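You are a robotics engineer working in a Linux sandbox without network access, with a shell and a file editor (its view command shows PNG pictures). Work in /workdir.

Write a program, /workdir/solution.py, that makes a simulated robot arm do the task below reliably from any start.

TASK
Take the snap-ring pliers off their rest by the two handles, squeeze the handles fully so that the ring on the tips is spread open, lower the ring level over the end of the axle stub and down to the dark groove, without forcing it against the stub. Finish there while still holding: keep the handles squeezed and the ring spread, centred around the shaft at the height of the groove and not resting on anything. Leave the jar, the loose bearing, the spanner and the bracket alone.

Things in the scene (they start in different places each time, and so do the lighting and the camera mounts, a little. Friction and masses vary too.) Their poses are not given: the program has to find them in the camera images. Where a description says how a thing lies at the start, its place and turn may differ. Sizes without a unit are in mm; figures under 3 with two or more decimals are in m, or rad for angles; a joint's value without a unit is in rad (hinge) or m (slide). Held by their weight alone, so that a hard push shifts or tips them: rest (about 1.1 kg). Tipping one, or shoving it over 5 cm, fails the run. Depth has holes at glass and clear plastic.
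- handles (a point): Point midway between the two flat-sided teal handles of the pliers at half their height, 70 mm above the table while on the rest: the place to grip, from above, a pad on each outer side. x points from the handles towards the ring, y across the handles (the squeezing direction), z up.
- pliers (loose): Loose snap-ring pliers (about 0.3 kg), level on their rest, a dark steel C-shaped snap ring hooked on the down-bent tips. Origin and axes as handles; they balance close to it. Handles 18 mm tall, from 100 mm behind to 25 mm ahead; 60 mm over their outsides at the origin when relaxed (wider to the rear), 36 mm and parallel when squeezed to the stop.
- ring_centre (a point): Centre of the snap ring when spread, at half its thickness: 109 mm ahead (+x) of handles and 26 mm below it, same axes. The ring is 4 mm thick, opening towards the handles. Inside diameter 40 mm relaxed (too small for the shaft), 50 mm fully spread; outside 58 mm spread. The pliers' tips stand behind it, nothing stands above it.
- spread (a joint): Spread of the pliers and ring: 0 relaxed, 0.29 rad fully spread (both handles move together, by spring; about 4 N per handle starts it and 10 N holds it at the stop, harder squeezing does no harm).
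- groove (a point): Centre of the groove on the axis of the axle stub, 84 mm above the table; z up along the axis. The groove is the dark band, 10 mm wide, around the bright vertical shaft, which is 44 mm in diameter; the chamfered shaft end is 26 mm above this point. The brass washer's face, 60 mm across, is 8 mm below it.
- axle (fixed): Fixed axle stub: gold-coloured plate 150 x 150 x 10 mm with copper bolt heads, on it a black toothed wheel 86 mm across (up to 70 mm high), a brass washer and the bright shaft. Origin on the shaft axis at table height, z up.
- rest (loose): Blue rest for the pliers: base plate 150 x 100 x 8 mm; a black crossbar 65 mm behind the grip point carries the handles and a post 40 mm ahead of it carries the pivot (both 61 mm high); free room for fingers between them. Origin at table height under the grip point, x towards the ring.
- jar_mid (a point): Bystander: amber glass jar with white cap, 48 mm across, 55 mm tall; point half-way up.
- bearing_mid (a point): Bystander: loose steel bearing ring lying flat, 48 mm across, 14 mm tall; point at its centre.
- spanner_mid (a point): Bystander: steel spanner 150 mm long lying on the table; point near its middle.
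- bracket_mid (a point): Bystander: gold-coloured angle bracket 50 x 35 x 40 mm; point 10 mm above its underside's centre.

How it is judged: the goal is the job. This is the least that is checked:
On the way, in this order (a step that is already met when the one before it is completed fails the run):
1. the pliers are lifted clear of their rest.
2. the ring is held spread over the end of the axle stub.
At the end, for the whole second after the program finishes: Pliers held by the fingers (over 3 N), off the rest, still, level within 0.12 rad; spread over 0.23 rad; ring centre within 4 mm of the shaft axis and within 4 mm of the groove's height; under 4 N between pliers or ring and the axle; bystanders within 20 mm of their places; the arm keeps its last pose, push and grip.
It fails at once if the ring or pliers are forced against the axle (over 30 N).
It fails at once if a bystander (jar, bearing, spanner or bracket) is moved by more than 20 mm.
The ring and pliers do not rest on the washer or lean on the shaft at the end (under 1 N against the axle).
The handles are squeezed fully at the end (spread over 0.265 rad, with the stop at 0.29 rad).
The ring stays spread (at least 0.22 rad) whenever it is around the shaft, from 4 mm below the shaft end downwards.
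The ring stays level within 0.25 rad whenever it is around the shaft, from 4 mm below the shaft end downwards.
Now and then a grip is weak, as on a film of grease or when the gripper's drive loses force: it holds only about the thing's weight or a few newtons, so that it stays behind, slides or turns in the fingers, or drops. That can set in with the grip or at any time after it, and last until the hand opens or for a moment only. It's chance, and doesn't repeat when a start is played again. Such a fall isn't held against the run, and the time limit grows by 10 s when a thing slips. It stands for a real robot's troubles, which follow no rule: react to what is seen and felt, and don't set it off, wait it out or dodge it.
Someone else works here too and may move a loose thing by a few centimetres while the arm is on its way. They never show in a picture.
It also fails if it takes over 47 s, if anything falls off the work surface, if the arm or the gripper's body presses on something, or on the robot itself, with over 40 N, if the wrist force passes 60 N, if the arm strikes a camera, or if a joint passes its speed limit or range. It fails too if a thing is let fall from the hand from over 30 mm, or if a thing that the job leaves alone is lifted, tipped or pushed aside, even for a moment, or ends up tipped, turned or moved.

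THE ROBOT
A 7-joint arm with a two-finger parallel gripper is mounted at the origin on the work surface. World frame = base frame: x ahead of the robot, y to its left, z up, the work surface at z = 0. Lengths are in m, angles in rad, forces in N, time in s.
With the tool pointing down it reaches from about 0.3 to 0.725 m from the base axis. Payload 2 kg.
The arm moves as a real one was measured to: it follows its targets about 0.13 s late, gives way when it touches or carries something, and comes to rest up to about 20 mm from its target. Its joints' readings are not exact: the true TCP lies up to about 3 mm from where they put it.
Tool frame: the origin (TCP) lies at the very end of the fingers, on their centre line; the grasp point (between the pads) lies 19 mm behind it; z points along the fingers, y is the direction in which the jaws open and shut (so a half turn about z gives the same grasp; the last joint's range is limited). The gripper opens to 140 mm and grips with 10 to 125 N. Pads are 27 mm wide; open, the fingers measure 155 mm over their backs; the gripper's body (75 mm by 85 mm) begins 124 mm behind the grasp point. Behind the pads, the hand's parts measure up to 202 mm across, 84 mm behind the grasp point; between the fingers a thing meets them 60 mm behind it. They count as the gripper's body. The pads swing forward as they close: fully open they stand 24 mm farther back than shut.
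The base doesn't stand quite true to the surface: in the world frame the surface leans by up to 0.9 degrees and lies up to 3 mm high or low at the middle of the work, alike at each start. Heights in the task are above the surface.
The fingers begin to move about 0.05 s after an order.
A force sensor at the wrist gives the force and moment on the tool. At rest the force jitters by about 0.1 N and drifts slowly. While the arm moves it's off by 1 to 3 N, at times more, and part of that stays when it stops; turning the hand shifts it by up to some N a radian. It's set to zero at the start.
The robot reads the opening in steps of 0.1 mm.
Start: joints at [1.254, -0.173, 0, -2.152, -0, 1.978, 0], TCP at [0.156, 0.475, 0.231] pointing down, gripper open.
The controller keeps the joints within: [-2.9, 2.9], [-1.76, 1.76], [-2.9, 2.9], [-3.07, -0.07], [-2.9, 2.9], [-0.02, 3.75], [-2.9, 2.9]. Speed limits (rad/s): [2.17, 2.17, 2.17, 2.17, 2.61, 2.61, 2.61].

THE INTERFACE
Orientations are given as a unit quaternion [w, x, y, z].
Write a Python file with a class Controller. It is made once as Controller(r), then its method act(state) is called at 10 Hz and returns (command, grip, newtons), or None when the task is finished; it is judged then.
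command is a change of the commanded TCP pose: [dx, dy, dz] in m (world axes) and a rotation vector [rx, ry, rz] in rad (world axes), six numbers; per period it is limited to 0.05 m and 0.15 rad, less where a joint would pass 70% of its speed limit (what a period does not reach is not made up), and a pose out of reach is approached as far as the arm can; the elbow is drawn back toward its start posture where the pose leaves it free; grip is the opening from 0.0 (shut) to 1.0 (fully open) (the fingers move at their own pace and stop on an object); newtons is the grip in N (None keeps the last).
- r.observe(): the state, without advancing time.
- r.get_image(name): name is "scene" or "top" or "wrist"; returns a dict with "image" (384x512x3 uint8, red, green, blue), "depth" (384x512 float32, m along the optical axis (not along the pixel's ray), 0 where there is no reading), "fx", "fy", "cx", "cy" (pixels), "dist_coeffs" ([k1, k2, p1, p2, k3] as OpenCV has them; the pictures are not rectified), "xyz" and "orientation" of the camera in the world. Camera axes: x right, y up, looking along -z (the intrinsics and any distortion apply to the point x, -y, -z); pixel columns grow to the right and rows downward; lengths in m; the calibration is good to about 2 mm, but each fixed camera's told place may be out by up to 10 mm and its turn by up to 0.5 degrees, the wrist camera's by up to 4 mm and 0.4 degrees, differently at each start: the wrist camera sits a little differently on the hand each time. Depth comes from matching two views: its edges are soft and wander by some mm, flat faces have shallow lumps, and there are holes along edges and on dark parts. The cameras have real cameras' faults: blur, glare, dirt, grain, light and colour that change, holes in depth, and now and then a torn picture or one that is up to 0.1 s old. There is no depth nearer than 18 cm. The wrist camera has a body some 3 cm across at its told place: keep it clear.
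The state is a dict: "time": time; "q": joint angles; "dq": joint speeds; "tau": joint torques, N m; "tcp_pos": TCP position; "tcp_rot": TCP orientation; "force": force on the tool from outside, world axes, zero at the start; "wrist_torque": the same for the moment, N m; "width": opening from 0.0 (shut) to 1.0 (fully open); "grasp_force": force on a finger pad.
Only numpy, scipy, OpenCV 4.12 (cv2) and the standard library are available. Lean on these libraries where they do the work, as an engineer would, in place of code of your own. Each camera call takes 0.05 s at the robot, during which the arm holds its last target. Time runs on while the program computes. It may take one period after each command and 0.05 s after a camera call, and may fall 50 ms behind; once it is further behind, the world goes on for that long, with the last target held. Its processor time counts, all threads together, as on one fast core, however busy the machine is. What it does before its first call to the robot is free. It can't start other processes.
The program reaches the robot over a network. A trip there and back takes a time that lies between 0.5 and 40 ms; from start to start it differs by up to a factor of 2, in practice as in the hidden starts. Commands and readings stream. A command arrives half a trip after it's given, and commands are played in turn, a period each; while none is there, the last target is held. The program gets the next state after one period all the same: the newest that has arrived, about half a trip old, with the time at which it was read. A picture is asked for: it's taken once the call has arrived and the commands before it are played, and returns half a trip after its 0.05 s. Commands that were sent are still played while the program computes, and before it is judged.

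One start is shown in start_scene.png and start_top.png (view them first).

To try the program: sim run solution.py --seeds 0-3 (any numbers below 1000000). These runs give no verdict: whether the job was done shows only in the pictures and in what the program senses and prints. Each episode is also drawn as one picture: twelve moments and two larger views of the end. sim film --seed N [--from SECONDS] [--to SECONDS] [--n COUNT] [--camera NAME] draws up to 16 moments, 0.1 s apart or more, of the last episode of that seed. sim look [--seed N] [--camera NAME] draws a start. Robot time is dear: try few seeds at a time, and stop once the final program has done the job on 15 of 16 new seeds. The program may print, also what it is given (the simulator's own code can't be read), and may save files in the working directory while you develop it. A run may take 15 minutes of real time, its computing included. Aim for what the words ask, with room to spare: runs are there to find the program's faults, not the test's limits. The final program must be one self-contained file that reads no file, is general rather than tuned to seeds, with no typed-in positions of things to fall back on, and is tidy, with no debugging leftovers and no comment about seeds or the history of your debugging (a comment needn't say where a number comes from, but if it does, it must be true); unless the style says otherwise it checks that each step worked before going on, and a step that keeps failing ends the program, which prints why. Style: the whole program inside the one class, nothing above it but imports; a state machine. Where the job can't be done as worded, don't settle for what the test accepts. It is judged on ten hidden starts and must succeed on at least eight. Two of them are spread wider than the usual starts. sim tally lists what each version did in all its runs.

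```bash
cd /workdir; ls -la; sim --help; sim run --help; sim look --help; sim film --help; nproc; python3 -V
```

View /workdir/start_scene.png

View /workdir/start_top.png

```text
total 480
drwxr-xr-x  3 agent agent   4096 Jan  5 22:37 .
drwxr-xr-x 23 root  root    4096 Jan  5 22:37 ..
drwxr-xr-x  2 agent agent   4096 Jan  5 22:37 pics
-rw-r--r--  1 agent agent 206585 Jan  1  1970 start_scene.png
-rw-r--r--  1 agent agent 268272 Jan  1  1970 start_top.png
usage: sim [-h] {run,look,film,tally} ...

positional arguments:
  {run,look,film,tally}

options:
  -h, --help            show this help message and exit
usage: sim run [-h] [--seeds SEEDS] [--film] program

positional arguments:
  program

options:
  -h, --help     show this help message and exit
  --seeds SEEDS
  --film
usage: sim look [-h] [--seed SEED] [--camera CAMERA]

options:
  -h, --help       show this help message and exit
  --seed SEED
  --camera CAMERA
usage: sim film [-h] [--seed SEED] [--from START] [--to STOP] [--n N]
                [--camera CAMERA]

options:
  -h, --help       show this help message and exit
  --seed SEED
  --from START
  --to STOP
  --n N
  --camera CAMERA
4
Python 3.13.15
```

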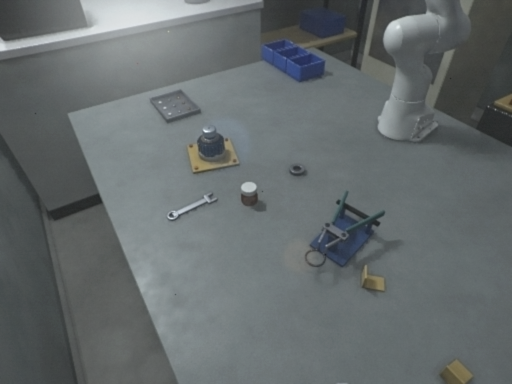

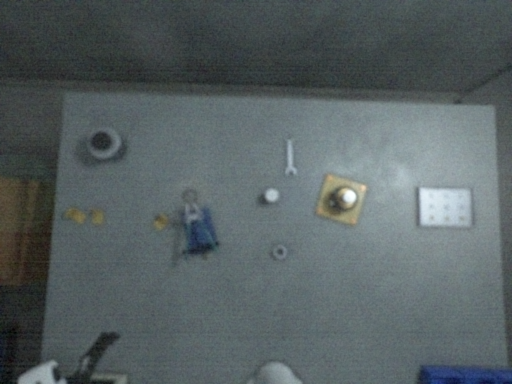

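```bash
cd /workdir; mkdir -p data; cat > cap0.py <<'E'
import numpy as np, pickle, time, os
class Controller:
    def __init__(s,r):
        s.r=r
    def act(s,st):
        d={n:s.r.get_image(n) for n in ("scene","top","wrist")}
        d['st']=st
        k=len([f for f in os.listdir('data') if f.startswith('c0_')])
        pickle.dump(d,open(f'data/c0_{k}_{os.getpid()}.pkl','wb'))
        print(k,os.getpid(),st)
        for n in ("scene","top","wrist"):
            print(n,{k:v for k,v in d[n].items() if k not in('image','depth')})
        return None
E
sim run cap0.py --seeds 0-3; ls data pics; sim tally
```

```text
seed 0: ran (1.56 s)
  peaks (forces smoothed over 0.04 s; joint_speed as a share of its limit): {'wrist_N': 0.02, 'joint_speed': 0.0}
  printed:
    1 865 {'time': 0.0, 'q': array([ 1.25399439e+00, -1.73675742e-01,  1.11820638e-05, -2.15281762e+00,
           -2.21306810e-07,  1.97825090e+00,  1.11433124e-05]), 'dq': array([-0.0027445 , -0.00096671, -0.00244038, -0.00048153,  0.00095898,
            0.00403383,  0.00036766]), 'tau': array([-2.35512888e-01, -2.53684254e+01, -3.59241295e-01,  2.40937945e+01,
            6.32522560e-01,  2.64825063e+00, -1.49965742e-02]), 'tcp_pos': array([0.15561241, 0.47467083, 0.23079188]), 'tcp_rot': array([ 2.62242582e-04,  8.09792880e-01,  5.86715683e-01, -3.60122475e-04]), 'force': array([0., 0., 0.]), 'wrist_torque': array([-0.00193676, -0.00125277, -0.0029132 ]), 'grasp_force': 0.0, 'width': 1.0002142857142857}
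    scene {'fx': 350.6773333333333, 'fy': 350.6773333333333, 'cx': 255.5, 'cy': 191.5, 'dist_coeffs': array([-0.05,  0.06,  0.  ,  0.  ,  0.  ]), 'xyz': array([0.97123313, 0.64793469, 0.72702906]), 'orientation': array([0.24010548, 0.10724471, 0.36619265, 0.89260903])}
    top {'fx': 340.704, 'fy': 340.704, 'cx': 255.5, 'cy': 191.5, 'dist_coeffs': array([-0.05,  0.06,  0.  ,  0.  ,  0.  ]), 'xyz': array([0.55764492, 0.0823703 , 1.21494427]), 'orientation': array([-0.70302594, -0.02601943,  0.03096195,  0.71001329])}
    wrist {'fx': 392.672, 'fy': 392.672, 'cx': 253.036, 'cy': 173.66, 'dist_coeffs': array([0., 0., 0., 0., 0.]), 'xyz': array([0.11424692, 0.41875593, 0.4544234 ]), 'orientation': array([ 0.15669026, -0.01564176, -0.0983714 ,  0.98261211])}
seed 1: ran (1.52 s)
  peaks (forces smoothed over 0.04 s; joint_speed as a share of its limit): {'wrist_N': 0.02, 'joint_speed': 0.0}
  printed:
    3 867 {'time': 0.0, 'q': array([ 1.25400151e+00, -1.73669219e-01,  1.25576841e-06, -2.15282470e+00,
            1.78936211e-06,  1.97826973e+00, -2.92538440e-06]), 'dq': array([-2.34404096e-03,  5.03226533e-05,  2.78441752e-03,  1.88758639e-03,
            1.30273468e-03,  1.95512527e-03,  1.15223847e-03]), 'tau': array([-2.27281792e-01, -2.53071782e+01, -3.29797546e-01,  2.41667025e+01,
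            6.87080766e-01,  2.67177384e+00, -1.59555403e-02]), 'tcp_pos': array([0.15561386, 0.47467341, 0.23078693]), 'tcp_rot': array([ 2.59266750e-04,  8.09789768e-01,  5.86719980e-01, -3.59056249e-04]), 'force': array([0., 0., 0.]), 'wrist_torque': array([ 0.00287477, -0.00657735,  0.00194598]), 'grasp_force': 0.0, 'width': 1.0002142857142857}
    scene {'fx': 350.6773333333333, 'fy': 350.6773333333333, 'cx': 255.5, 'cy': 191.5, 'dist_coeffs': array([-0.05,  0.06,  0.  ,  0.  ,  0.  ]), 'xyz': array([0.97539796, 0.6274884 , 0.68488358]), 'orientation': array([0.25265094, 0.1103118 , 0.36746444, 0.8882391 ])}
    top {'fx': 340.704, 'fy': 340.704, 'cx': 255.5, 'cy': 191.5, 'dist_coeffs': array([-0.05,  0.06,  0.  ,  0.  ,  0.  ]), 'xyz': array([0.5353446 , 0.0945383 , 1.23296043]), 'orientation': array([-0.69927888, -0.0318459 ,  0.03218041,  0.71341384])}
    wrist {'fx': 392.672, 'fy': 392.672, 'cx': 253.036, 'cy': 173.66, 'dist_coeffs': array([0., 0., 0., 0., 0.]), 'xyz': array([0.11424799, 0.4187555 , 0.45442399]), 'orientation': array([ 0.15669023, -0.01564183, -0.0983715 ,  0.98261211])}
seed 2: ran (1.54 s)
  peaks (forces smoothed over 0.04 s; joint_speed as a share of its limit): {'wrist_N': 0.02, 'joint_speed': 0.0}
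  printed:
    0 868 {'time': 0.0, 'q': array([ 1.25401109e+00, -1.73668975e-01,  5.83359903e-06, -2.15281828e+00,
           -5.95454835e-06,  1.97827544e+00,  1.81815120e-06]), 'dq': array([ 0.00170117,  0.00114297,  0.00146879, -0.00247801,  0.00096467,
            0.00055779,  0.00030571]), 'tau': array([ -0.23661781, -25.36339619,  -0.42133629,  24.09312648,
             0.64930188,   2.65240739,  -0.08124508]), 'tcp_pos': array([0.15561084, 0.47467938, 0.23079034]), 'tcp_rot': array([ 2.58981149e-04,  8.09786127e-01,  5.86725010e-01, -3.51923061e-04]), 'force': array([0., 0., 0.]), 'wrist_torque': array([ 0.000724  ,  0.00377716, -0.00205719]), 'grasp_force': 0.0, 'width': 1.0002142857142857}
    scene {'fx': 350.6773333333333, 'fy': 350.6773333333333, 'cx': 255.5, 'cy': 191.5, 'dist_coeffs': array([-0.05,  0.06,  0.  ,  0.  ,  0.  ]), 'xyz': array([0.98910391, 0.65722738, 0.70863517]), 'orientation': array([0.25054316, 0.09974825, 0.37743124, 0.88590297])}
    top {'fx': 340.704, 'fy': 340.704, 'cx': 255.5, 'cy': 191.5, 'dist_coeffs': array([-0.05,  0.06,  0.  ,  0.  ,  0.  ]), 'xyz': array([0.55036296, 0.10962679, 1.24253956]), 'orientation': array([ 0.71179283,  0.02064278, -0.04118848, -0.70087684])}
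    wrist {'fx': 392.672, 'fy': 392.672, 'cx': 253.036, 'cy': 173.66, 'dist_coeffs': array([0., 0., 0., 0., 0.]), 'xyz': array([0.11424912, 0.41875646, 0.45442475]), 'orientation': array([ 0.15669023, -0.01564173, -0.09837152,  0.98261211])}
seed 3: ran (1.52 s)
  peaks (forces smoothed over 0.04 s; joint_speed as a share of its limit): {'wrist_N': 0.02, 'joint_speed': 0.0}
  printed:
    2 870 {'time': 0.0, 'q': array([ 1.25400419e+00, -1.73670256e-01, -1.27553905e-06, -2.15281909e+00,
            1.13690604e-05,  1.97826598e+00,  4.06257137e-06]), 'dq': array([ 2.71688072e-04,  1.68345197e-03, -7.12802932e-04, -1.84038972e-03,
           -3.62099318e-04, -1.78986053e-03, -5.14152676e-05]), 'tau': array([-1.74435964e-01, -2.53372415e+01, -3.89359815e-01,  2.40371923e+01,
            6.47709562e-01,  2.68795679e+00, -3.17299312e-03]), 'tcp_pos': array([0.15561149, 0.47467544, 0.23078977]), 'tcp_rot': array([ 2.54679972e-04,  8.09792879e-01,  5.86715687e-01, -3.60589587e-04]), 'force': array([0., 0., 0.]), 'wrist_torque': array([-0.00191329, -0.00265981, -0.00406732]), 'grasp_force': 0.0, 'width': 1.0002142857142857}
    scene {'fx': 350.6773333333333, 'fy': 350.6773333333333, 'cx': 255.5, 'cy': 191.5, 'dist_coeffs': array([-0.05,  0.06,  0.  ,  0.  ,  0.  ]), 'xyz': array([0.98964287, 0.64269762, 0.71026432]), 'orientation': array([0.24879235, 0.10293207, 0.37278456, 0.8879972 ])}
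    top {'fx': 340.704, 'fy': 340.704, 'cx': 255.5, 'cy': 191.5, 'dist_coeffs': array([-0.05,  0.06,  0.  ,  0.  ,  0.  ]), 'xyz': array([0.56292769, 0.0930778 , 1.24257793]), 'orientation': array([ 0.71507378,  0.02052628, -0.01877282, -0.69849535])}
    wrist {'fx': 392.672, 'fy': 392.672, 'cx': 253.036, 'cy': 173.66, 'dist_coeffs': array([0., 0., 0., 0., 0.]), 'xyz': array([0.11424746, 0.41875586, 0.45442374]), 'orientation': array([ 0.15669023, -0.01564183, -0.0983715 ,  0.98261211])}
4 run
data:
c0_0_868.pkl
c0_1_865.pkl
c0_2_870.pkl
c0_3_867.pkl

pics:
version 1, cap0.py: 4 runs, on seeds 0-3; peak wrist force 0 N, highest fall 0 mm, largest shift of a thing to be left alone 0 mm
The program as it stands hasn't run.
```

```bash
cd /workdir; cat > v0.py <<'E'
import pickle,glob,cv2,numpy as np
from scipy.spatial.transform import Rotation as R
rows=[];rd=[]
for f in sorted(glob.glob('data/c0_*'),key=lambda f:f.split('_')[-1]):
    d=pickle.load(open(f,'rb'))
    rows.append(np.hstack([d[n]['image'][...,::-1] for n in('scene','top','wrist')]))
    rd.append(np.hstack([cv2.applyColorMap((d[n]['depth']*1500%256).astype('u1'),cv2.COLORMAP_JET) for n in('scene','top','wrist')]))
cv2.imwrite('a.png',np.vstack(rows));cv2.imwrite('b.png',np.vstack(rd[:2]))
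Rt=R.from_quat(d['st']['tcp_rot'],scalar_first=True);Rc=R.from_quat(d['wrist']['orientation'],scalar_first=True)
print(Rt.as_matrix(),(Rt.inv()*Rc).as_matrix(),Rt.inv().apply(d['wrist']['xyz']-d['st']['tcp_pos']))
E
python3 v0.py
```

View /workdir/a.png

View /workdir/b.png

```text
[[ 3.11529145e-01  9.50236555e-01 -2.85156290e-04]
 [ 9.50236188e-01 -3.11529275e-01 -8.35603191e-04]
 [-8.82855230e-04 -1.06510786e-05 -9.99999610e-01]] [[-5.47689746e-04 -9.79981244e-01 -1.99089078e-01]
 [-9.99999847e-01  5.21421883e-04  1.84369712e-04]
 [-7.68694581e-05  1.99089148e-01 -9.79981380e-01]] [-0.06622034 -0.02188741 -0.22357536]
```

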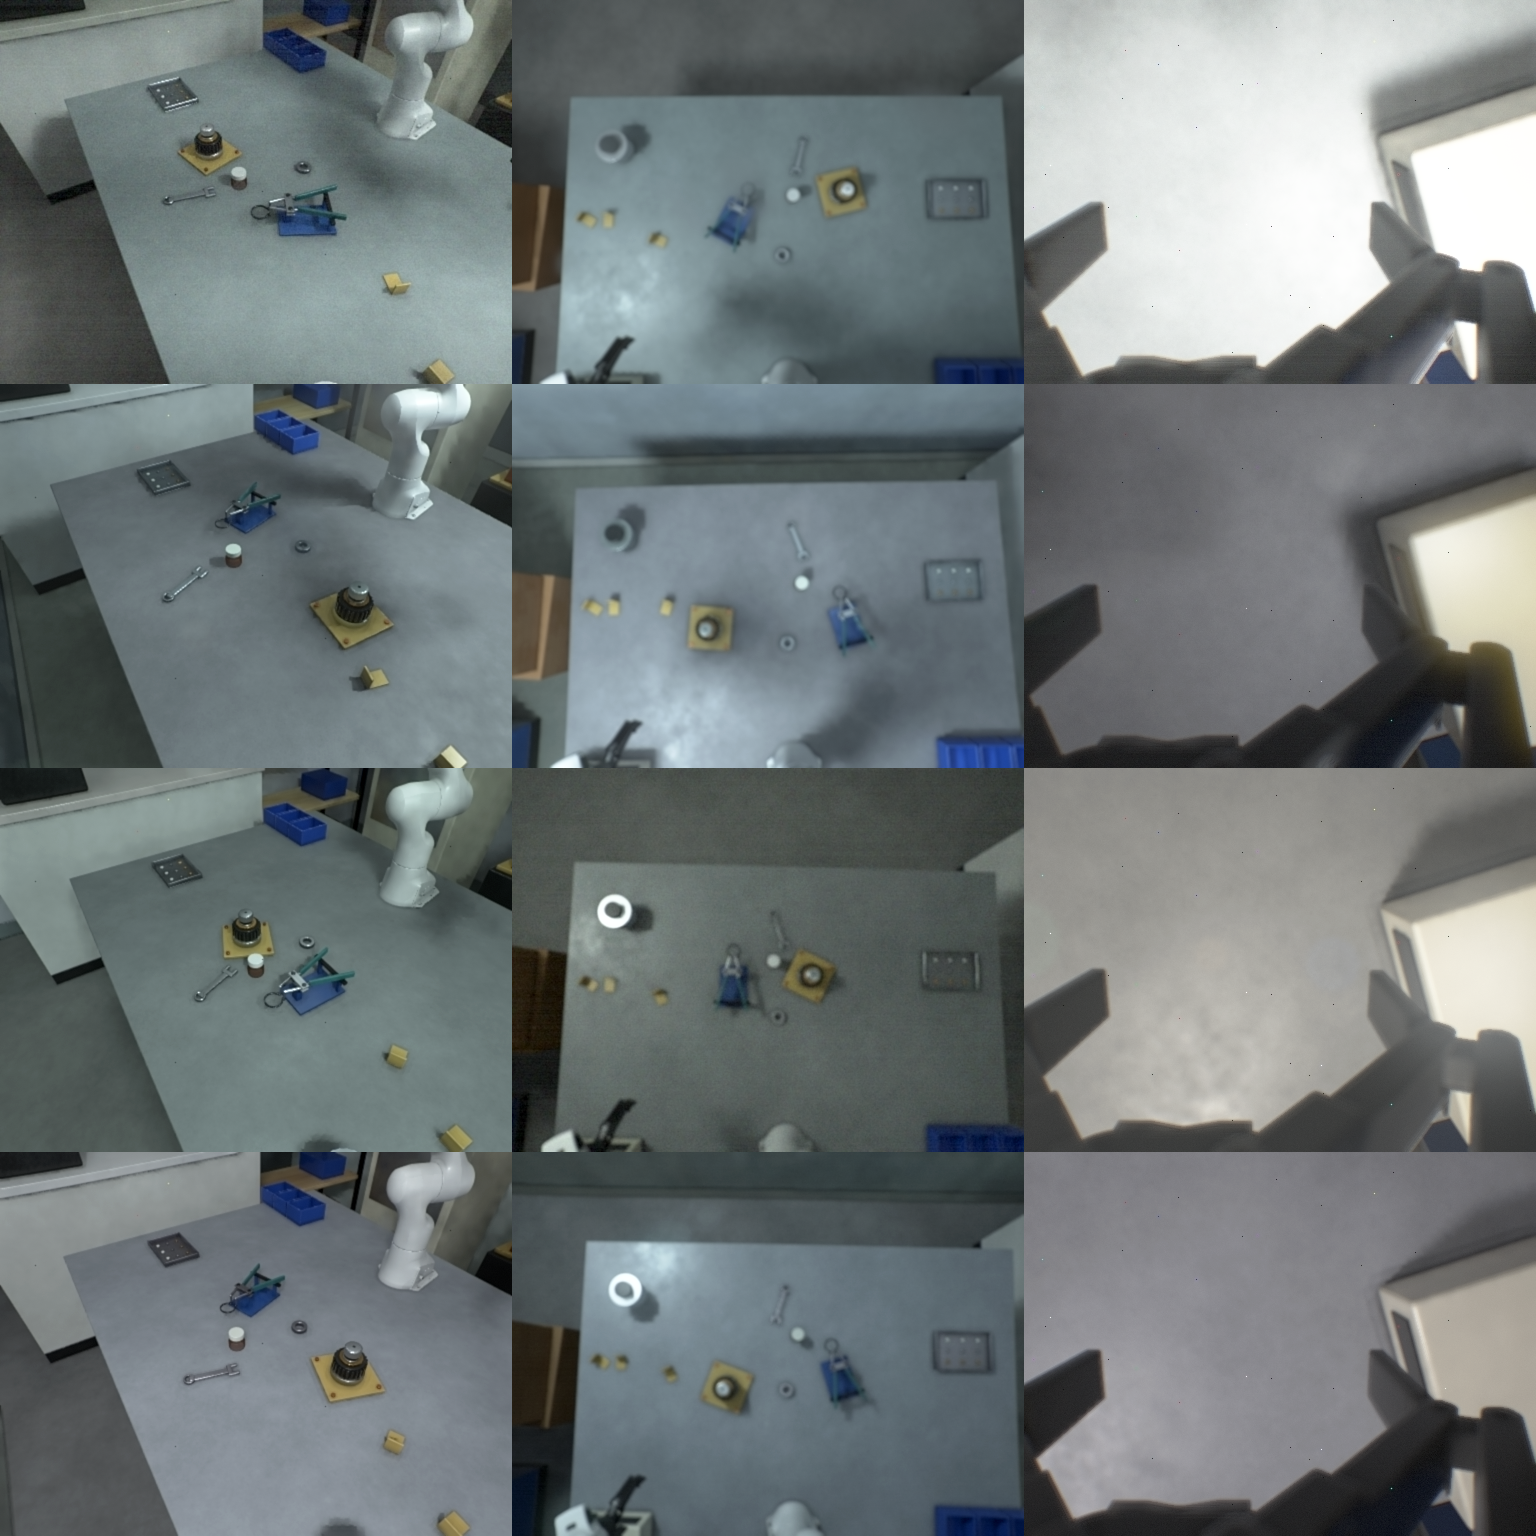

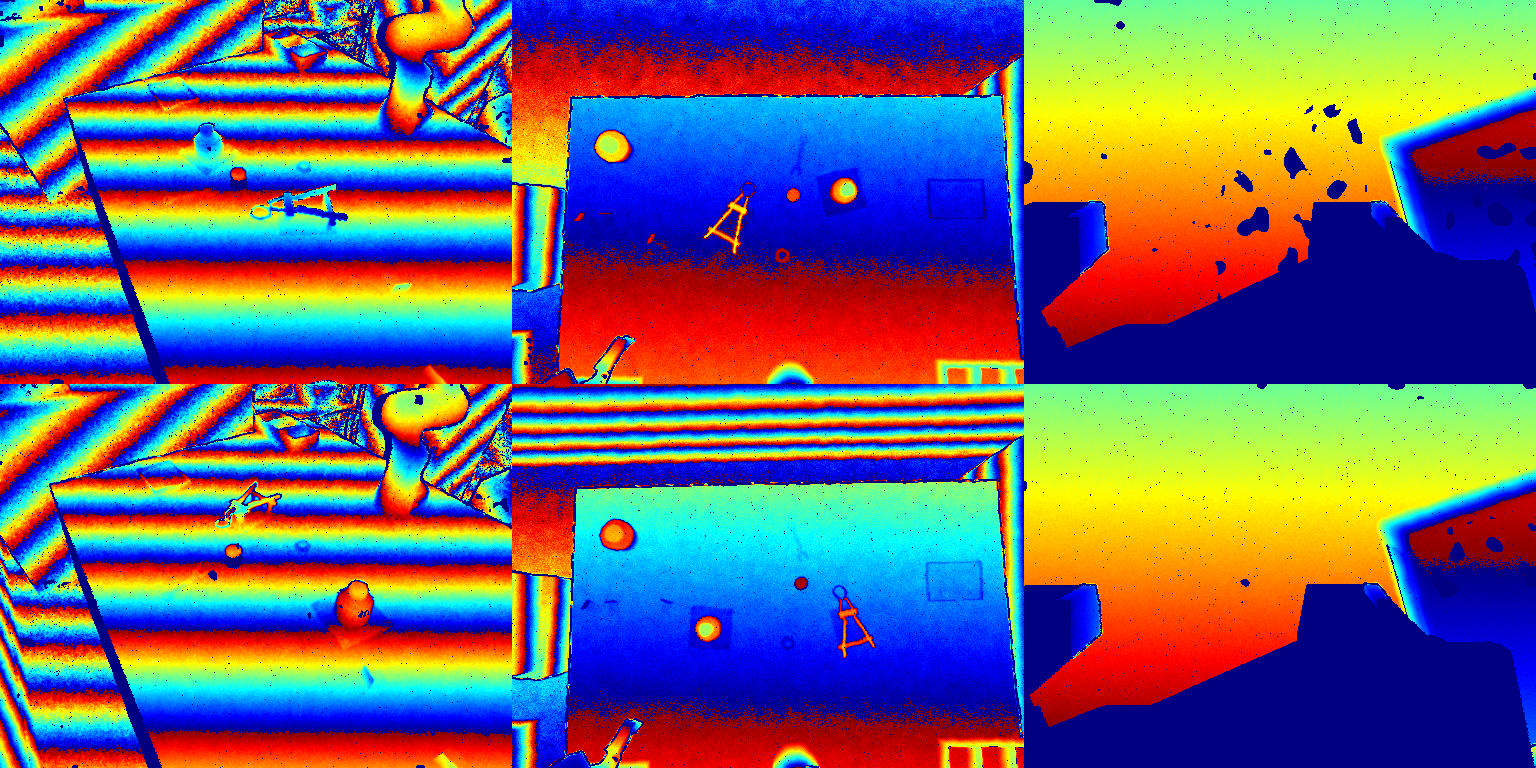

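```bash
cd /workdir; cat > lib.py <<'E'
import pickle,glob,cv2,numpy as np
from scipy.spatial.transform import Rotation as R
np.set_printoptions(precision=4,suppress=True,linewidth=170)
def rot(q): return R.from_quat(q,scalar_first=True)
def cloud(im):
    K=np.array([[im['fx'],0,im['cx']],[0,im['fy'],im['cy']],[0,0,1]])
    uv=np.stack(np.meshgrid(np.arange(512.),np.arange(384.)),-1).reshape(-1,1,2)
    n=cv2.undistortPoints(uv,K,np.array(im['dist_coeffs'])).reshape(384,512,2)
    d=im['depth'];P=np.dstack([n[...,0]*d,-n[...,1]*d,-d])
    return P@rot(im['orientation']).as_matrix().T+im['xyz'],d>0
def plane(P):
    P=P[abs(P[:,2])<0.03];A=np.c_[P[:,:2],np.ones(len(P))];k=np.ones(len(P),bool)
    for t in(.01,.005,.003,.003):
        c=np.linalg.lstsq(A[k],P[k,2],rcond=None)[0];k=abs(A@c-P[:,2])<t
    return c,np.std((A@c-P[:,2])[k])
E
cat > v1.py <<'E'
from lib import *
rows=[]
for f in sorted(glob.glob('data/c0_*'),key=lambda f:f.split('_')[-1]):
    d=pickle.load(open(f,'rb'));row=[]
    for n in('top','scene','wrist'):
        P,ok=cloud(d[n]);c,s=plane(P[ok][::7]);print(n,c,s)
        if n=='wrist':continue
        Q=P[ok];h=Q[:,2]-Q[:,:2]@c[:2]-c[2];col=d[n]['image'][ok]
        i=((0.9-Q[:,0])/.004).astype(int);j=((0.5-Q[:,1])/.004).astype(int);k=(i>=0)&(i<175)&(j>=0)&(j<250)
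        o=np.argsort(h[k]);H=np.zeros((175,250));H[i[k][o],j[k][o]]=h[k][o]
        row.append(cv2.resize(cv2.applyColorMap(np.clip(H*2100,0,255).astype('u1'),cv2.COLORMAP_JET),None,fx=3,fy=3,interpolation=0)[90:450])
    rows.append(np.hstack(row))
cv2.imwrite('a.png',np.vstack(rows))
E
python3 v1.py; for s in 10 11 12 13 14 15 16 17 18 19 20 21; do sim look --seed $s --camera top; done; ls pics
```

View /workdir/a.png

```text
top [-0.0102 -0.0032  0.0078] 0.0015861704004897792
scene [-0.0147  0.0013  0.0129] 0.0014877204786425426
wrist [-0.0012 -0.0117  0.007 ] 0.0009108757760834609
top [-0.0112  0.0027  0.0005] 0.0016013300968905427
scene [-0.007  -0.0004 -0.0079] 0.0014578723671479178
wrist [-0.0049 -0.0102  0.0064] 0.0009174472299382184
top [-0.0048 -0.0034  0.0055] 0.0015817017181733908
scene [-0.0081  0.0034 -0.0066] 0.0014831818156647108
wrist [-0.0097 -0.0105  0.0066] 0.0009222842749233952
top [-0.0101 -0.0103  0.0119] 0.0015924253251610116
scene [-0.0063 -0.0076  0.0035] 0.0014772216639697266
wrist [-0.0034 -0.0103  0.0078] 0.0009157916182908258
picture: /workdir/pics/look_1.png
picture: /workdir/pics/look_2.png
picture: /workdir/pics/look_3.png
picture: /workdir/pics/look_4.png
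picture: /workdir/pics/look_5.png
picture: /workdir/pics/look_6.png
picture: /workdir/pics/look_7.png
picture: /workdir/pics/look_8.png
picture: /workdir/pics/look_9.png
picture: /workdir/pics/look_10.png
picture: /workdir/pics/look_11.png
picture: /workdir/pics/look_12.png
look_1.png
look_10.png
look_11.png
look_12.png
look_2.png
look_3.png
look_4.png
look_5.png
look_6.png
look_7.png
look_8.png
look_9.png
```

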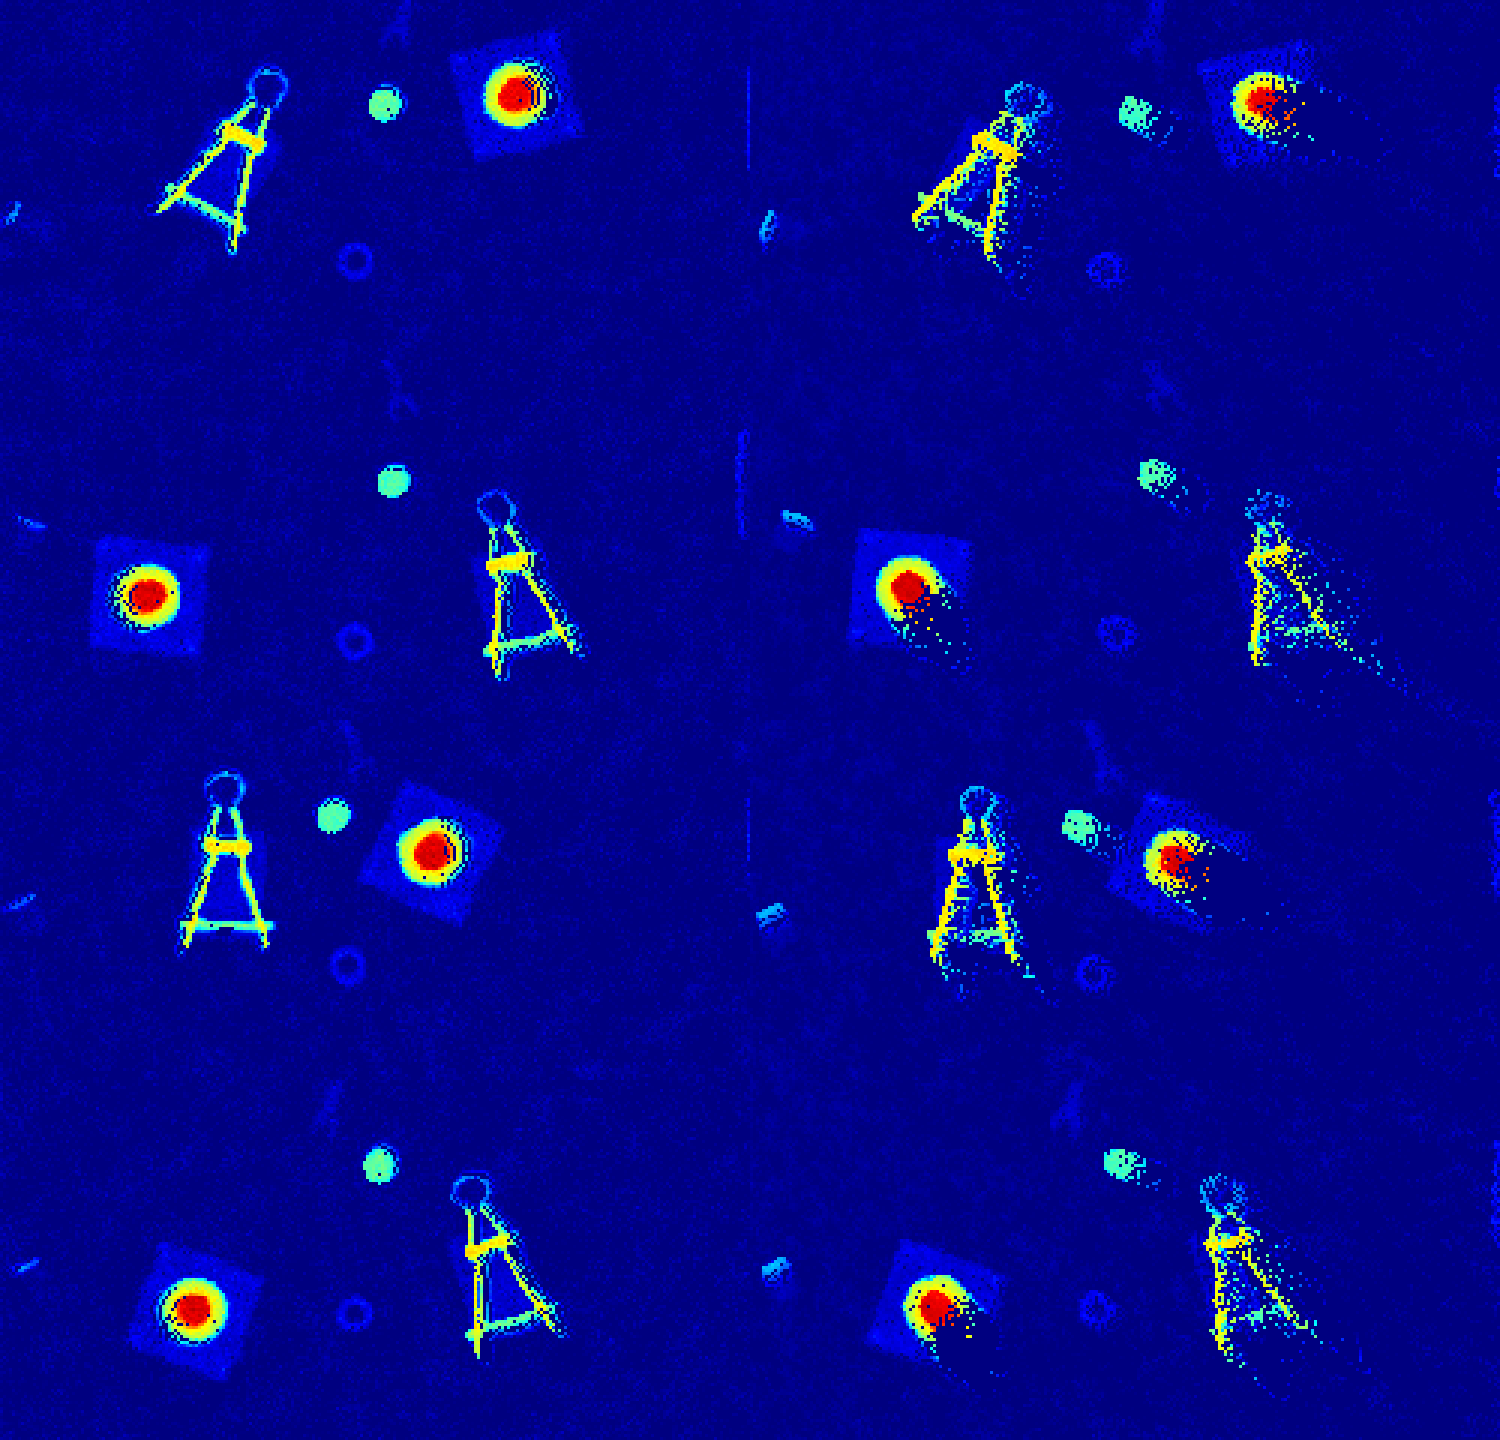

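```bash
cd /workdir; python3 -c "
import cv2,numpy as np
I=[cv2.resize(cv2.imread(f'pics/look_{i}.png'),(512,384)) for i in range(1,13)]
cv2.imwrite('a.png',np.vstack([np.hstack(I[i:i+3]) for i in range(0,12,3)]))"
cat > ex1.py <<'E'
import numpy as np, pickle
from scipy.spatial.transform import Rotation as R
np.set_printoptions(precision=4,suppress=True,linewidth=170)
def down(y,p=0): return R.from_euler('z',y)*R.from_euler('x',np.pi)*R.from_euler('y',p)
class Controller:
    def __init__(s,r):
        s.r=r;s.st=r.observe();s.p=s.st['tcp_pos'].copy();s.R=R.from_quat(s.st['tcp_rot'],scalar_first=True)
        s.g=1.;s.N=40;s.log=[];s.ims=[];s.gen=s.run()
    def act(s,st):
        s.st=st
        try:c=next(s.gen)
        except StopIteration:
            pickle.dump((s.log,s.ims),open('data/ex1.pkl','wb'));return None
        s.p=s.p+c[:3];s.R=R.from_rotvec(c[3:])*s.R
        s.log.append((st,s.p.copy(),s.R.as_quat()))
        return c,s.g,s.N
    def mv(s,p,Rg,n,w=6):
        dp=np.array(p)-s.p;dr=(Rg*s.R.inv()).as_rotvec();t=np.linspace(0,1,n+1);u=np.diff(3*t*t-2*t**3)
        for k in u: yield np.r_[dp*k,dr*k]
        for k in range(w): yield np.zeros(6)
        s.rep()
    def rep(s):
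        st=s.st;print(round(st['time'],1),st['tcp_pos']-s.p,(R.from_quat(st['tcp_rot'],scalar_first=True)*s.R.inv()).as_rotvec(),st['q'],st['force'],st['width'],st['grasp_force'])
    def servo(s,p,Rg,n):
        for k in range(n):
            e=np.r_[p-s.st['tcp_pos'],(Rg*R.from_quat(s.st['tcp_rot'],scalar_first=True).inv()).as_rotvec()]
            print('   ',e*1000)
            yield e*.3
    def snap(s,*n):
        s.ims.append(({k:s.r.get_image(k) for k in n or['wrist']},s.st))
    def run(s):
        # hand-read pose, this probe only
        h=np.array([0.9-(880-720+90)/3*.004,0.5-227/3*.004,0.07])
        yield from s.mv(h+[0,0,.14],down(0),20);s.snap()
        yield from s.mv(h+[0,0,.14],down(-1.5),14,0)
        yield from s.mv(h+[0,0,.14],down(-2.4),10,3)
        for y in(-2.6,-2.8,-3.0,-3.14):
            yield from s.mv(h+[0,0,.14],down(y),5,3)
        s.snap()
        yield from s.mv(h+[0,0,.06],down(-3.14),10);s.snap()
        yield from s.servo(h+[0,0,.06],down(-3.14),15);s.snap();s.rep()
E
sim run ex1.py --seeds 2
```

View /workdir/a.png

```text
seed 2: ran (13.23 s)
  peaks (forces smoothed over 0.04 s; joint_speed as a share of its limit): {'wrist_N': 1.29, 'joint_speed': 0.7}
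  printed:
    2.6 [ 0.0003 -0.0039 -0.0043] [-0.0098 -0.012   0.0203] [ 0.6105  0.1379 -0.2896 -1.8539  0.0288  1.9943  0.2917] [-1.7207 -0.9521 -0.1729] 1.0002142857142857 0.0
    4.1 [-0.0007 -0.0019 -0.0047] [-0.0047 -0.0075  0.1261] [ 0.5646  0.1379 -0.241  -1.8521  0.0288  1.992   1.688 ] [-2.1547  0.1544 -0.3163] 1.0002142857142857 0.0
    5.4 [-0.0006 -0.0013 -0.0047] [ 0.0001 -0.006   0.0482] [ 0.5289  0.1379 -0.2052 -1.8507  0.0288  1.9914  2.6658] [-2.553   1.9284 -0.0921] 1.0002142857142857 0.0
    6.2 [ 0.     -0.003  -0.0046] [-0.0001 -0.0063  0.047 ] [ 0.5278  0.1379 -0.207  -1.8505  0.0288  1.9913  2.8642] [-1.963   2.0116 -0.0078] 1.0002142857142857 0.0
    7.0 [-0.0044 -0.0034 -0.0119] [-0.0043  0.0111  0.1349] [ 1.1276  0.2134 -0.8544 -1.8499  0.1725  1.9738  2.8795] [-1.9328  2.4168 -0.0131] 1.0002142857142857 0.0
    7.8 [-0.0045 -0.0017 -0.0134] [0.0088 0.0169 0.1327] [ 1.4754  0.4529 -1.319  -1.829   0.4748  1.8952  2.8807] [-1.8543  2.7057 -0.1409] 1.0002142857142857 0.0
    8.6 [-0.0036 -0.0027 -0.0128] [0.0175 0.0206 0.1303] [ 1.5236  0.6682 -1.4854 -1.8016  0.7008  1.7803  2.8807] [-1.2368  2.2098 -0.2585] 1.0002142857142857 0.0
    10.2 [-0.0086 -0.001  -0.0054] [0.0017 0.0319 0.1055] [ 1.4982  0.7512 -1.3992 -1.89    0.7909  1.8863  2.8618] [-1.3385  2.0641 -0.2317] 1.0002142857142857 0.0
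        [   8.5662    0.9981    5.4384   -1.7305  -31.9201 -105.488 ]
        [   8.4991    0.6869    5.4355   -2.7581  -31.6806 -105.0827]
        [  7.3215  -2.1922   5.2363 -13.0649 -27.9434 -99.4791]
        [  3.1984  -3.9516   4.2931 -26.0766 -16.8639 -83.0728]
        [ -0.4904  -3.2037   3.2797 -36.3303  -7.7039 -56.8784]
        [ -1.5826  -1.1204   2.4743 -40.4066  -4.4625 -29.3165]
        [ -1.3311   1.2371   2.0618 -35.4006  -2.656   -6.6682]
        [ -1.0137   2.853    1.8517 -21.3974  -0.0374   7.652 ]
        [-1.2717  3.4902  1.8807 -1.3864  3.9498 13.7771]
        [-1.9036  3.6     2.3099 19.8412  8.2423 13.7814]
        [-2.4997  3.4844  2.9469 36.3925 11.3626 10.5526]
        [-2.6982  3.1504  3.2308 43.3499 12.1274  7.9557]
        [-2.3565  2.7785  2.5988 41.4738 11.1991  8.9472]
        [-1.9819  2.454   0.9739 36.7361 10.4762 11.9004]
        [-1.6488  1.9149 -0.5604 31.3595  9.8069 14.9296]
    11.8 [-0.0012 -0.0063 -0.0118] [-0.0343  0.0091  0.1009] [ 1.5423  1.0493 -1.5849 -1.8622  1.0416  1.7181  2.8713] [-0.8471  1.9151  0.3819] 1.0002142857142857 0.0
seed 2 drawn, picture: /workdir/pics/film_5_2.png
1 run
```

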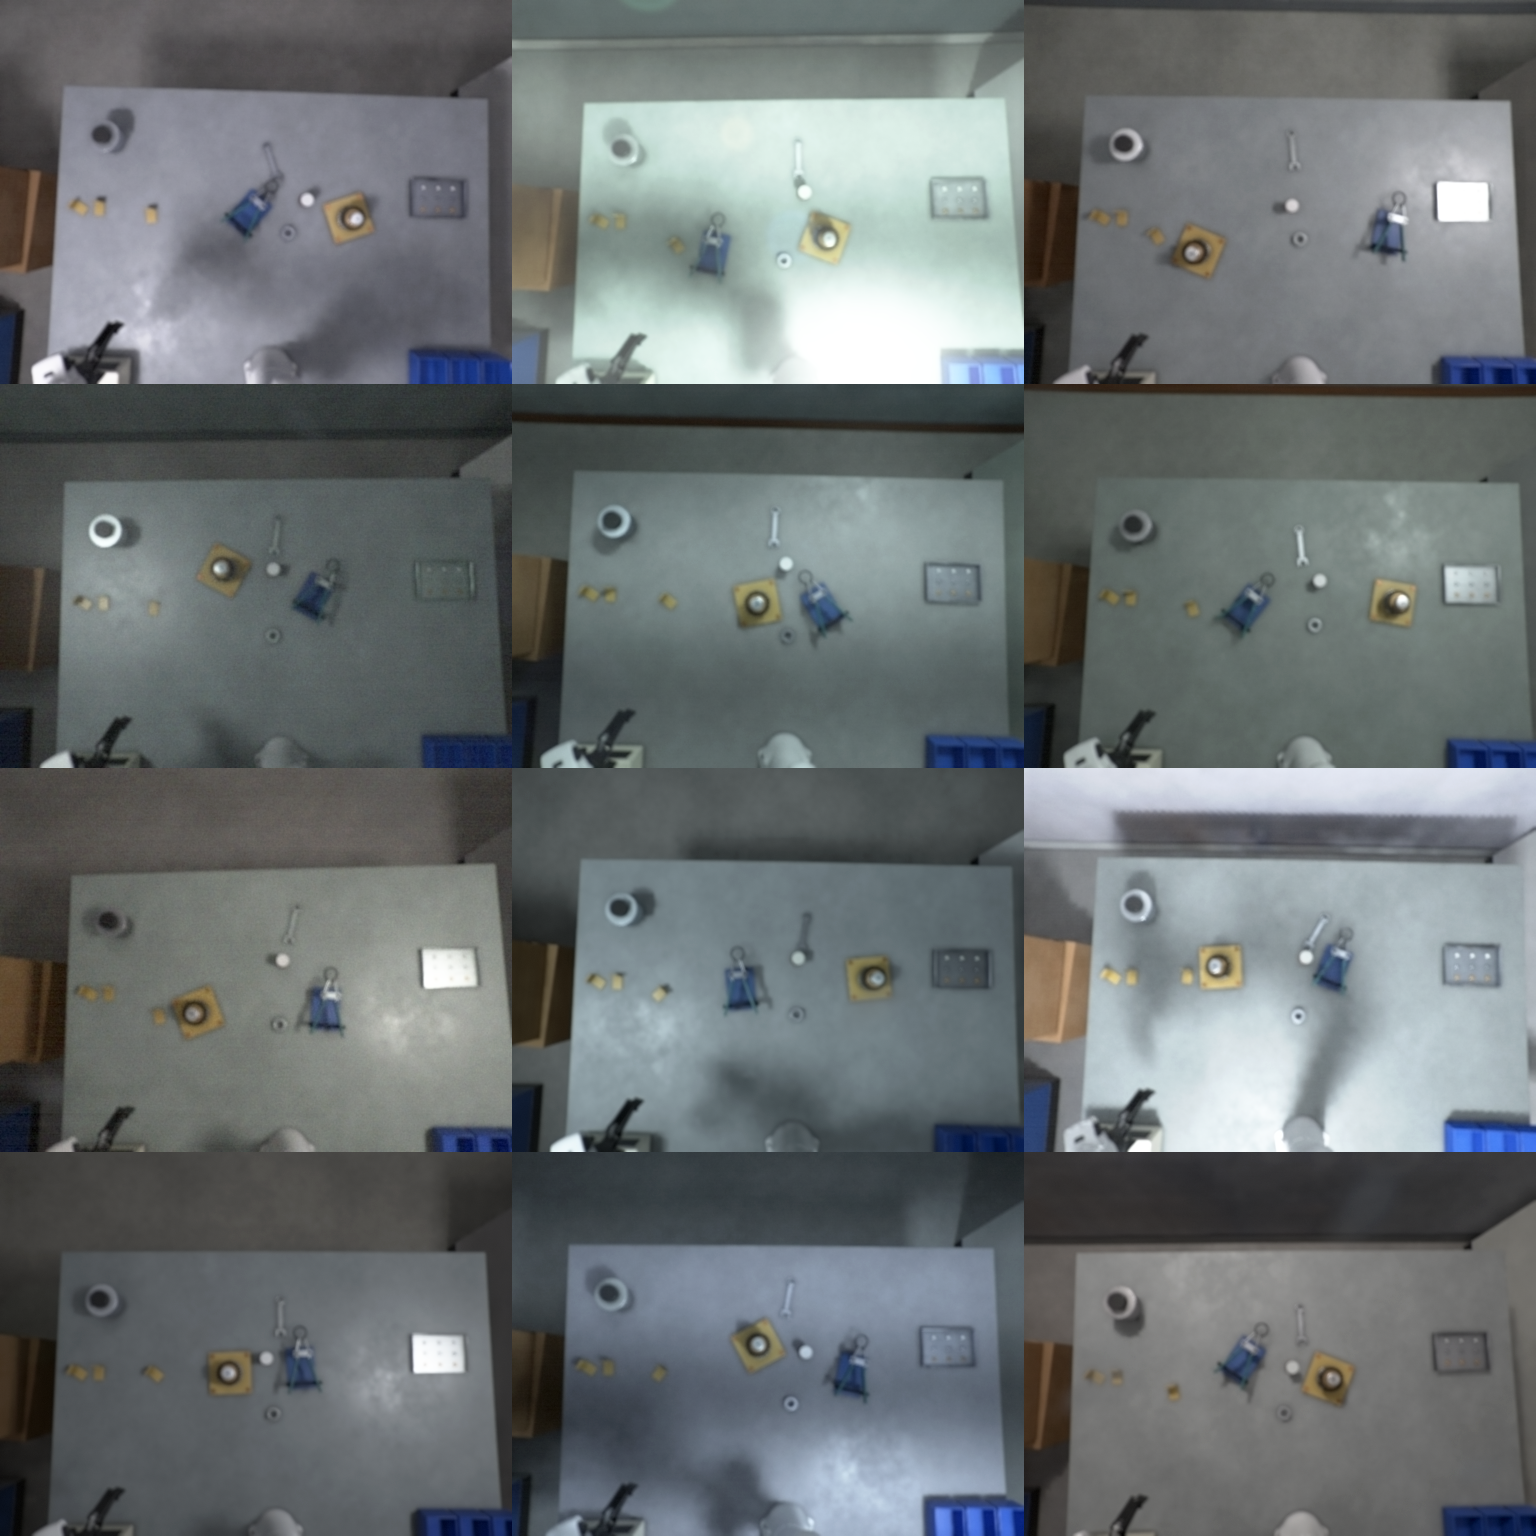

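```bash
cd /workdir; cat > v2.py <<'E'
from lib import *
import sys
log,ims=pickle.load(open(sys.argv[1],'rb'))
T=[]
for d,st in ims:
  for n,im in d.items():
    P,ok=cloud(im)
    h=cv2.applyColorMap(np.clip((P[...,2]+.01)*1900%256,0,255).astype('u1'),cv2.COLORMAP_JET)*ok[...,None].astype('u1')
    T.append(np.hstack([im['image'][...,::-1],h]))
if len(T)%2:T.append(T[0]*0)
cv2.imwrite('a.png',np.vstack([np.hstack(T[i:i+2]) for i in range(0,len(T),2)]))
E
python3 v2.py data/ex1.pkl
```

View /workdir/a.png

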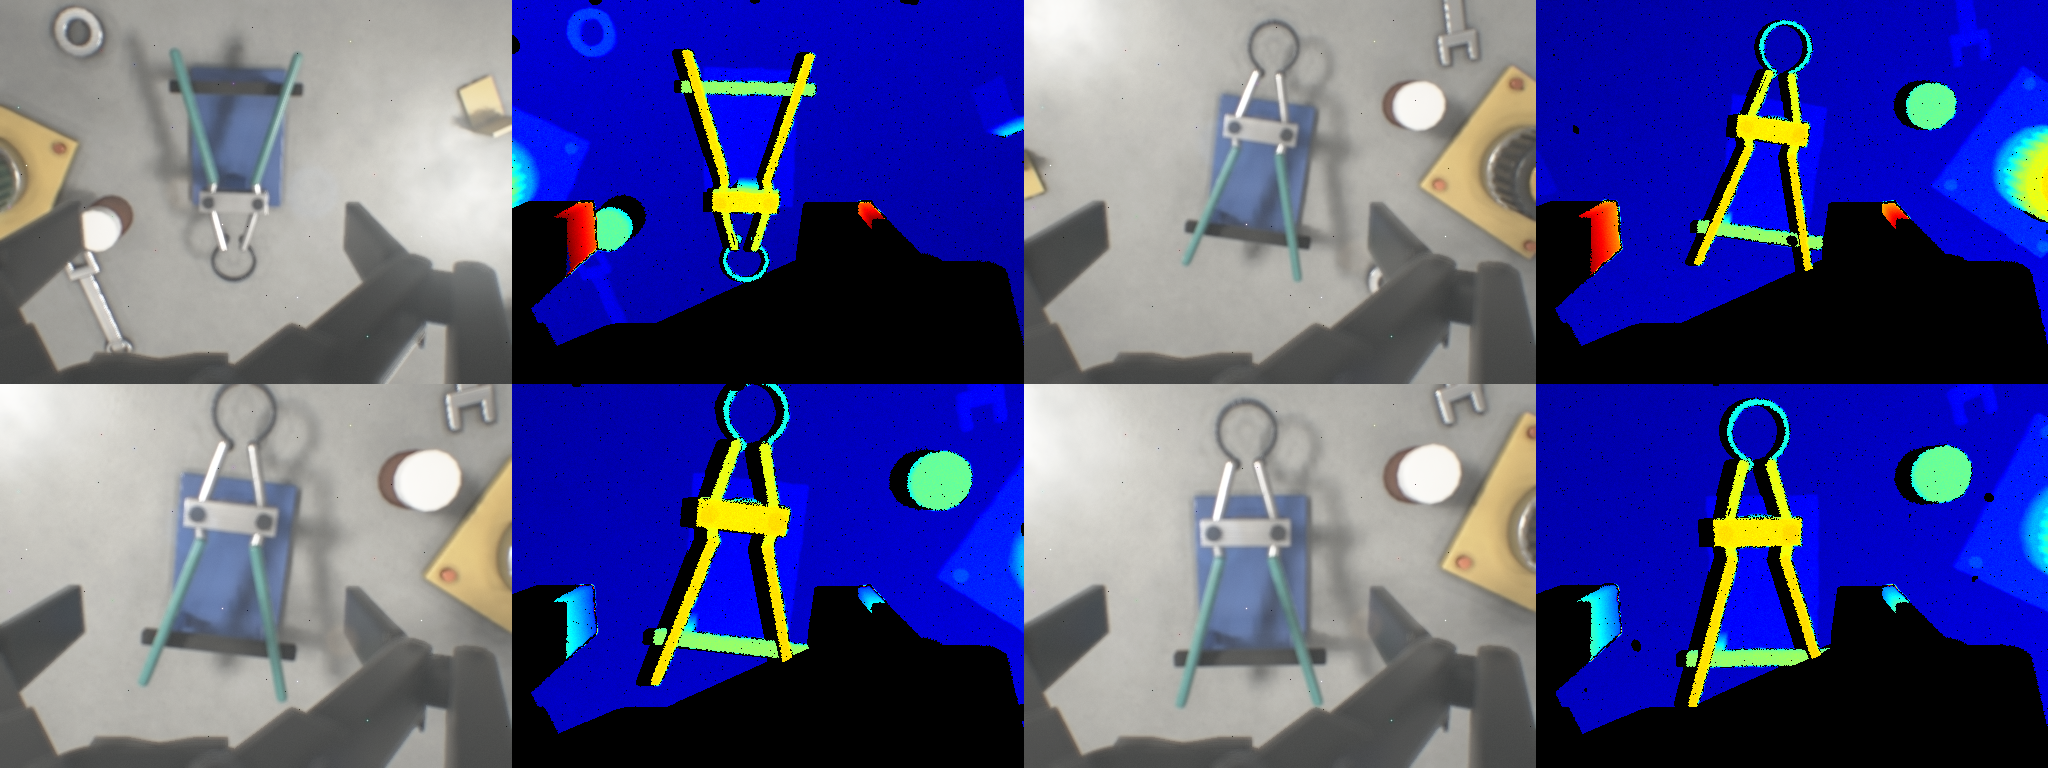

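```bash
cd /workdir; cat >> lib.py <<'E'
DH=[(0,.333,0),(0,0,-1),(0,.316,1),(.0825,0,1),(-.0825,.384,-1),(0,0,1),(.088,0,1)]
def fk(q):
    T=np.eye(4);F=[]
    for (a,d,al),t in zip(DH,q):
        ca,sa=(1,0) if al==0 else (0,al);c,s=np.cos(t),np.sin(t)
        T=T@np.array([[c,-s,0,a],[s*ca,c*ca,-sa,-sa*d],[s*sa,c*sa,ca,ca*d],[0,0,0,1]]);F.append(T)
    return np.array(F)
E
cat > v3.py <<'E'
from lib import *
log,ims=pickle.load(open('data/ex1.pkl','rb'))
for st,p,q in log[::25]:
    T=fk(st['q'])[-1];print(T[:3,:3].T@(st['tcp_pos']-T[:3,3]),(R.from_matrix(T[:3,:3]).inv()*rot(st['tcp_rot'])).as_rotvec())
out=[]
for k in(0,3):
    im=ims[k][0]['wrist'];P,ok=cloud(im);c,s=plane(P[ok][::7]);print(c,s)
    Q=P[ok];h=Q[:,2]-Q[:,:2]@c[:2]-c[2]
    I=np.zeros((1200,720,3),'u1')
    i=((0.73-Q[:,0])*4000).astype(int);j=((0.287-Q[:,1])*4000).astype(int)
    col=cv2.applyColorMap(np.clip((h-.03)*4200,0,255).astype('u1'),cv2.COLORMAP_JET)[:,0]
    for y in range(0,1200,40):cv2.line(I,(0,y),(720,y),(50,50,50));cv2.line(I,(y,0),(y,1200),(50,50,50))
    for n in np.argsort(h):
        if h[n]>.02:cv2.circle(I,(j[n],i[n]),2,col[n].tolist(),-1)
    out.append(I);print(np.histogram(h*1000,np.arange(38,92,2)))
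cv2.imwrite('a.png',np.hstack(out))
E
python3 v3.py; python3 -c "import matplotlib"
```

View /workdir/a.png

```text
[ 0.     -0.      0.3509] [ 0.  0. -0.]
[-0.     -0.      0.3509] [ 0. -0. -0.]
[-0.      0.      0.3509] [-0. -0.  0.]
[0.     0.     0.3509] [-0.  0.  0.]
[0.     0.     0.3509] [-0.  0.  0.]
[-0.0124 -0.0071  0.0065] 0.0009025824679731652
(array([ 168,  141,  174,  296,  227,  117,  143,  248,  817,  171,  260,  850,  178,  108,  112,   94,  186,  520,  440, 1409, 1719,  145,    0,    0,    1,    1]), array([38, 40, 42, 44, 46, 48, 50, 52, 54, 56, 58, 60, 62, 64, 66, 68, 70, 72, 74, 76, 78, 80, 82, 84, 86, 88, 90]))
[-0.0115 -0.0111  0.0076] 0.0007961300917317499
(array([ 137,  115,  167,  504,  378,   86,  116,  447, 1985,  267,  365, 1031,   98,   61,   79,   91,  217,  888,  517, 1890, 2549,  186,    1,    0,    0,    0]), array([38, 40, 42, 44, 46, 48, 50, 52, 54, 56, 58, 60, 62, 64, 66, 68, 70, 72, 74, 76, 78, 80, 82, 84, 86, 88, 90]))
Traceback (most recent call last):
  File "<string>", line 1, in <module>
    import matplotlib
ModuleNotFoundError: No module named 'matplotlib'
```

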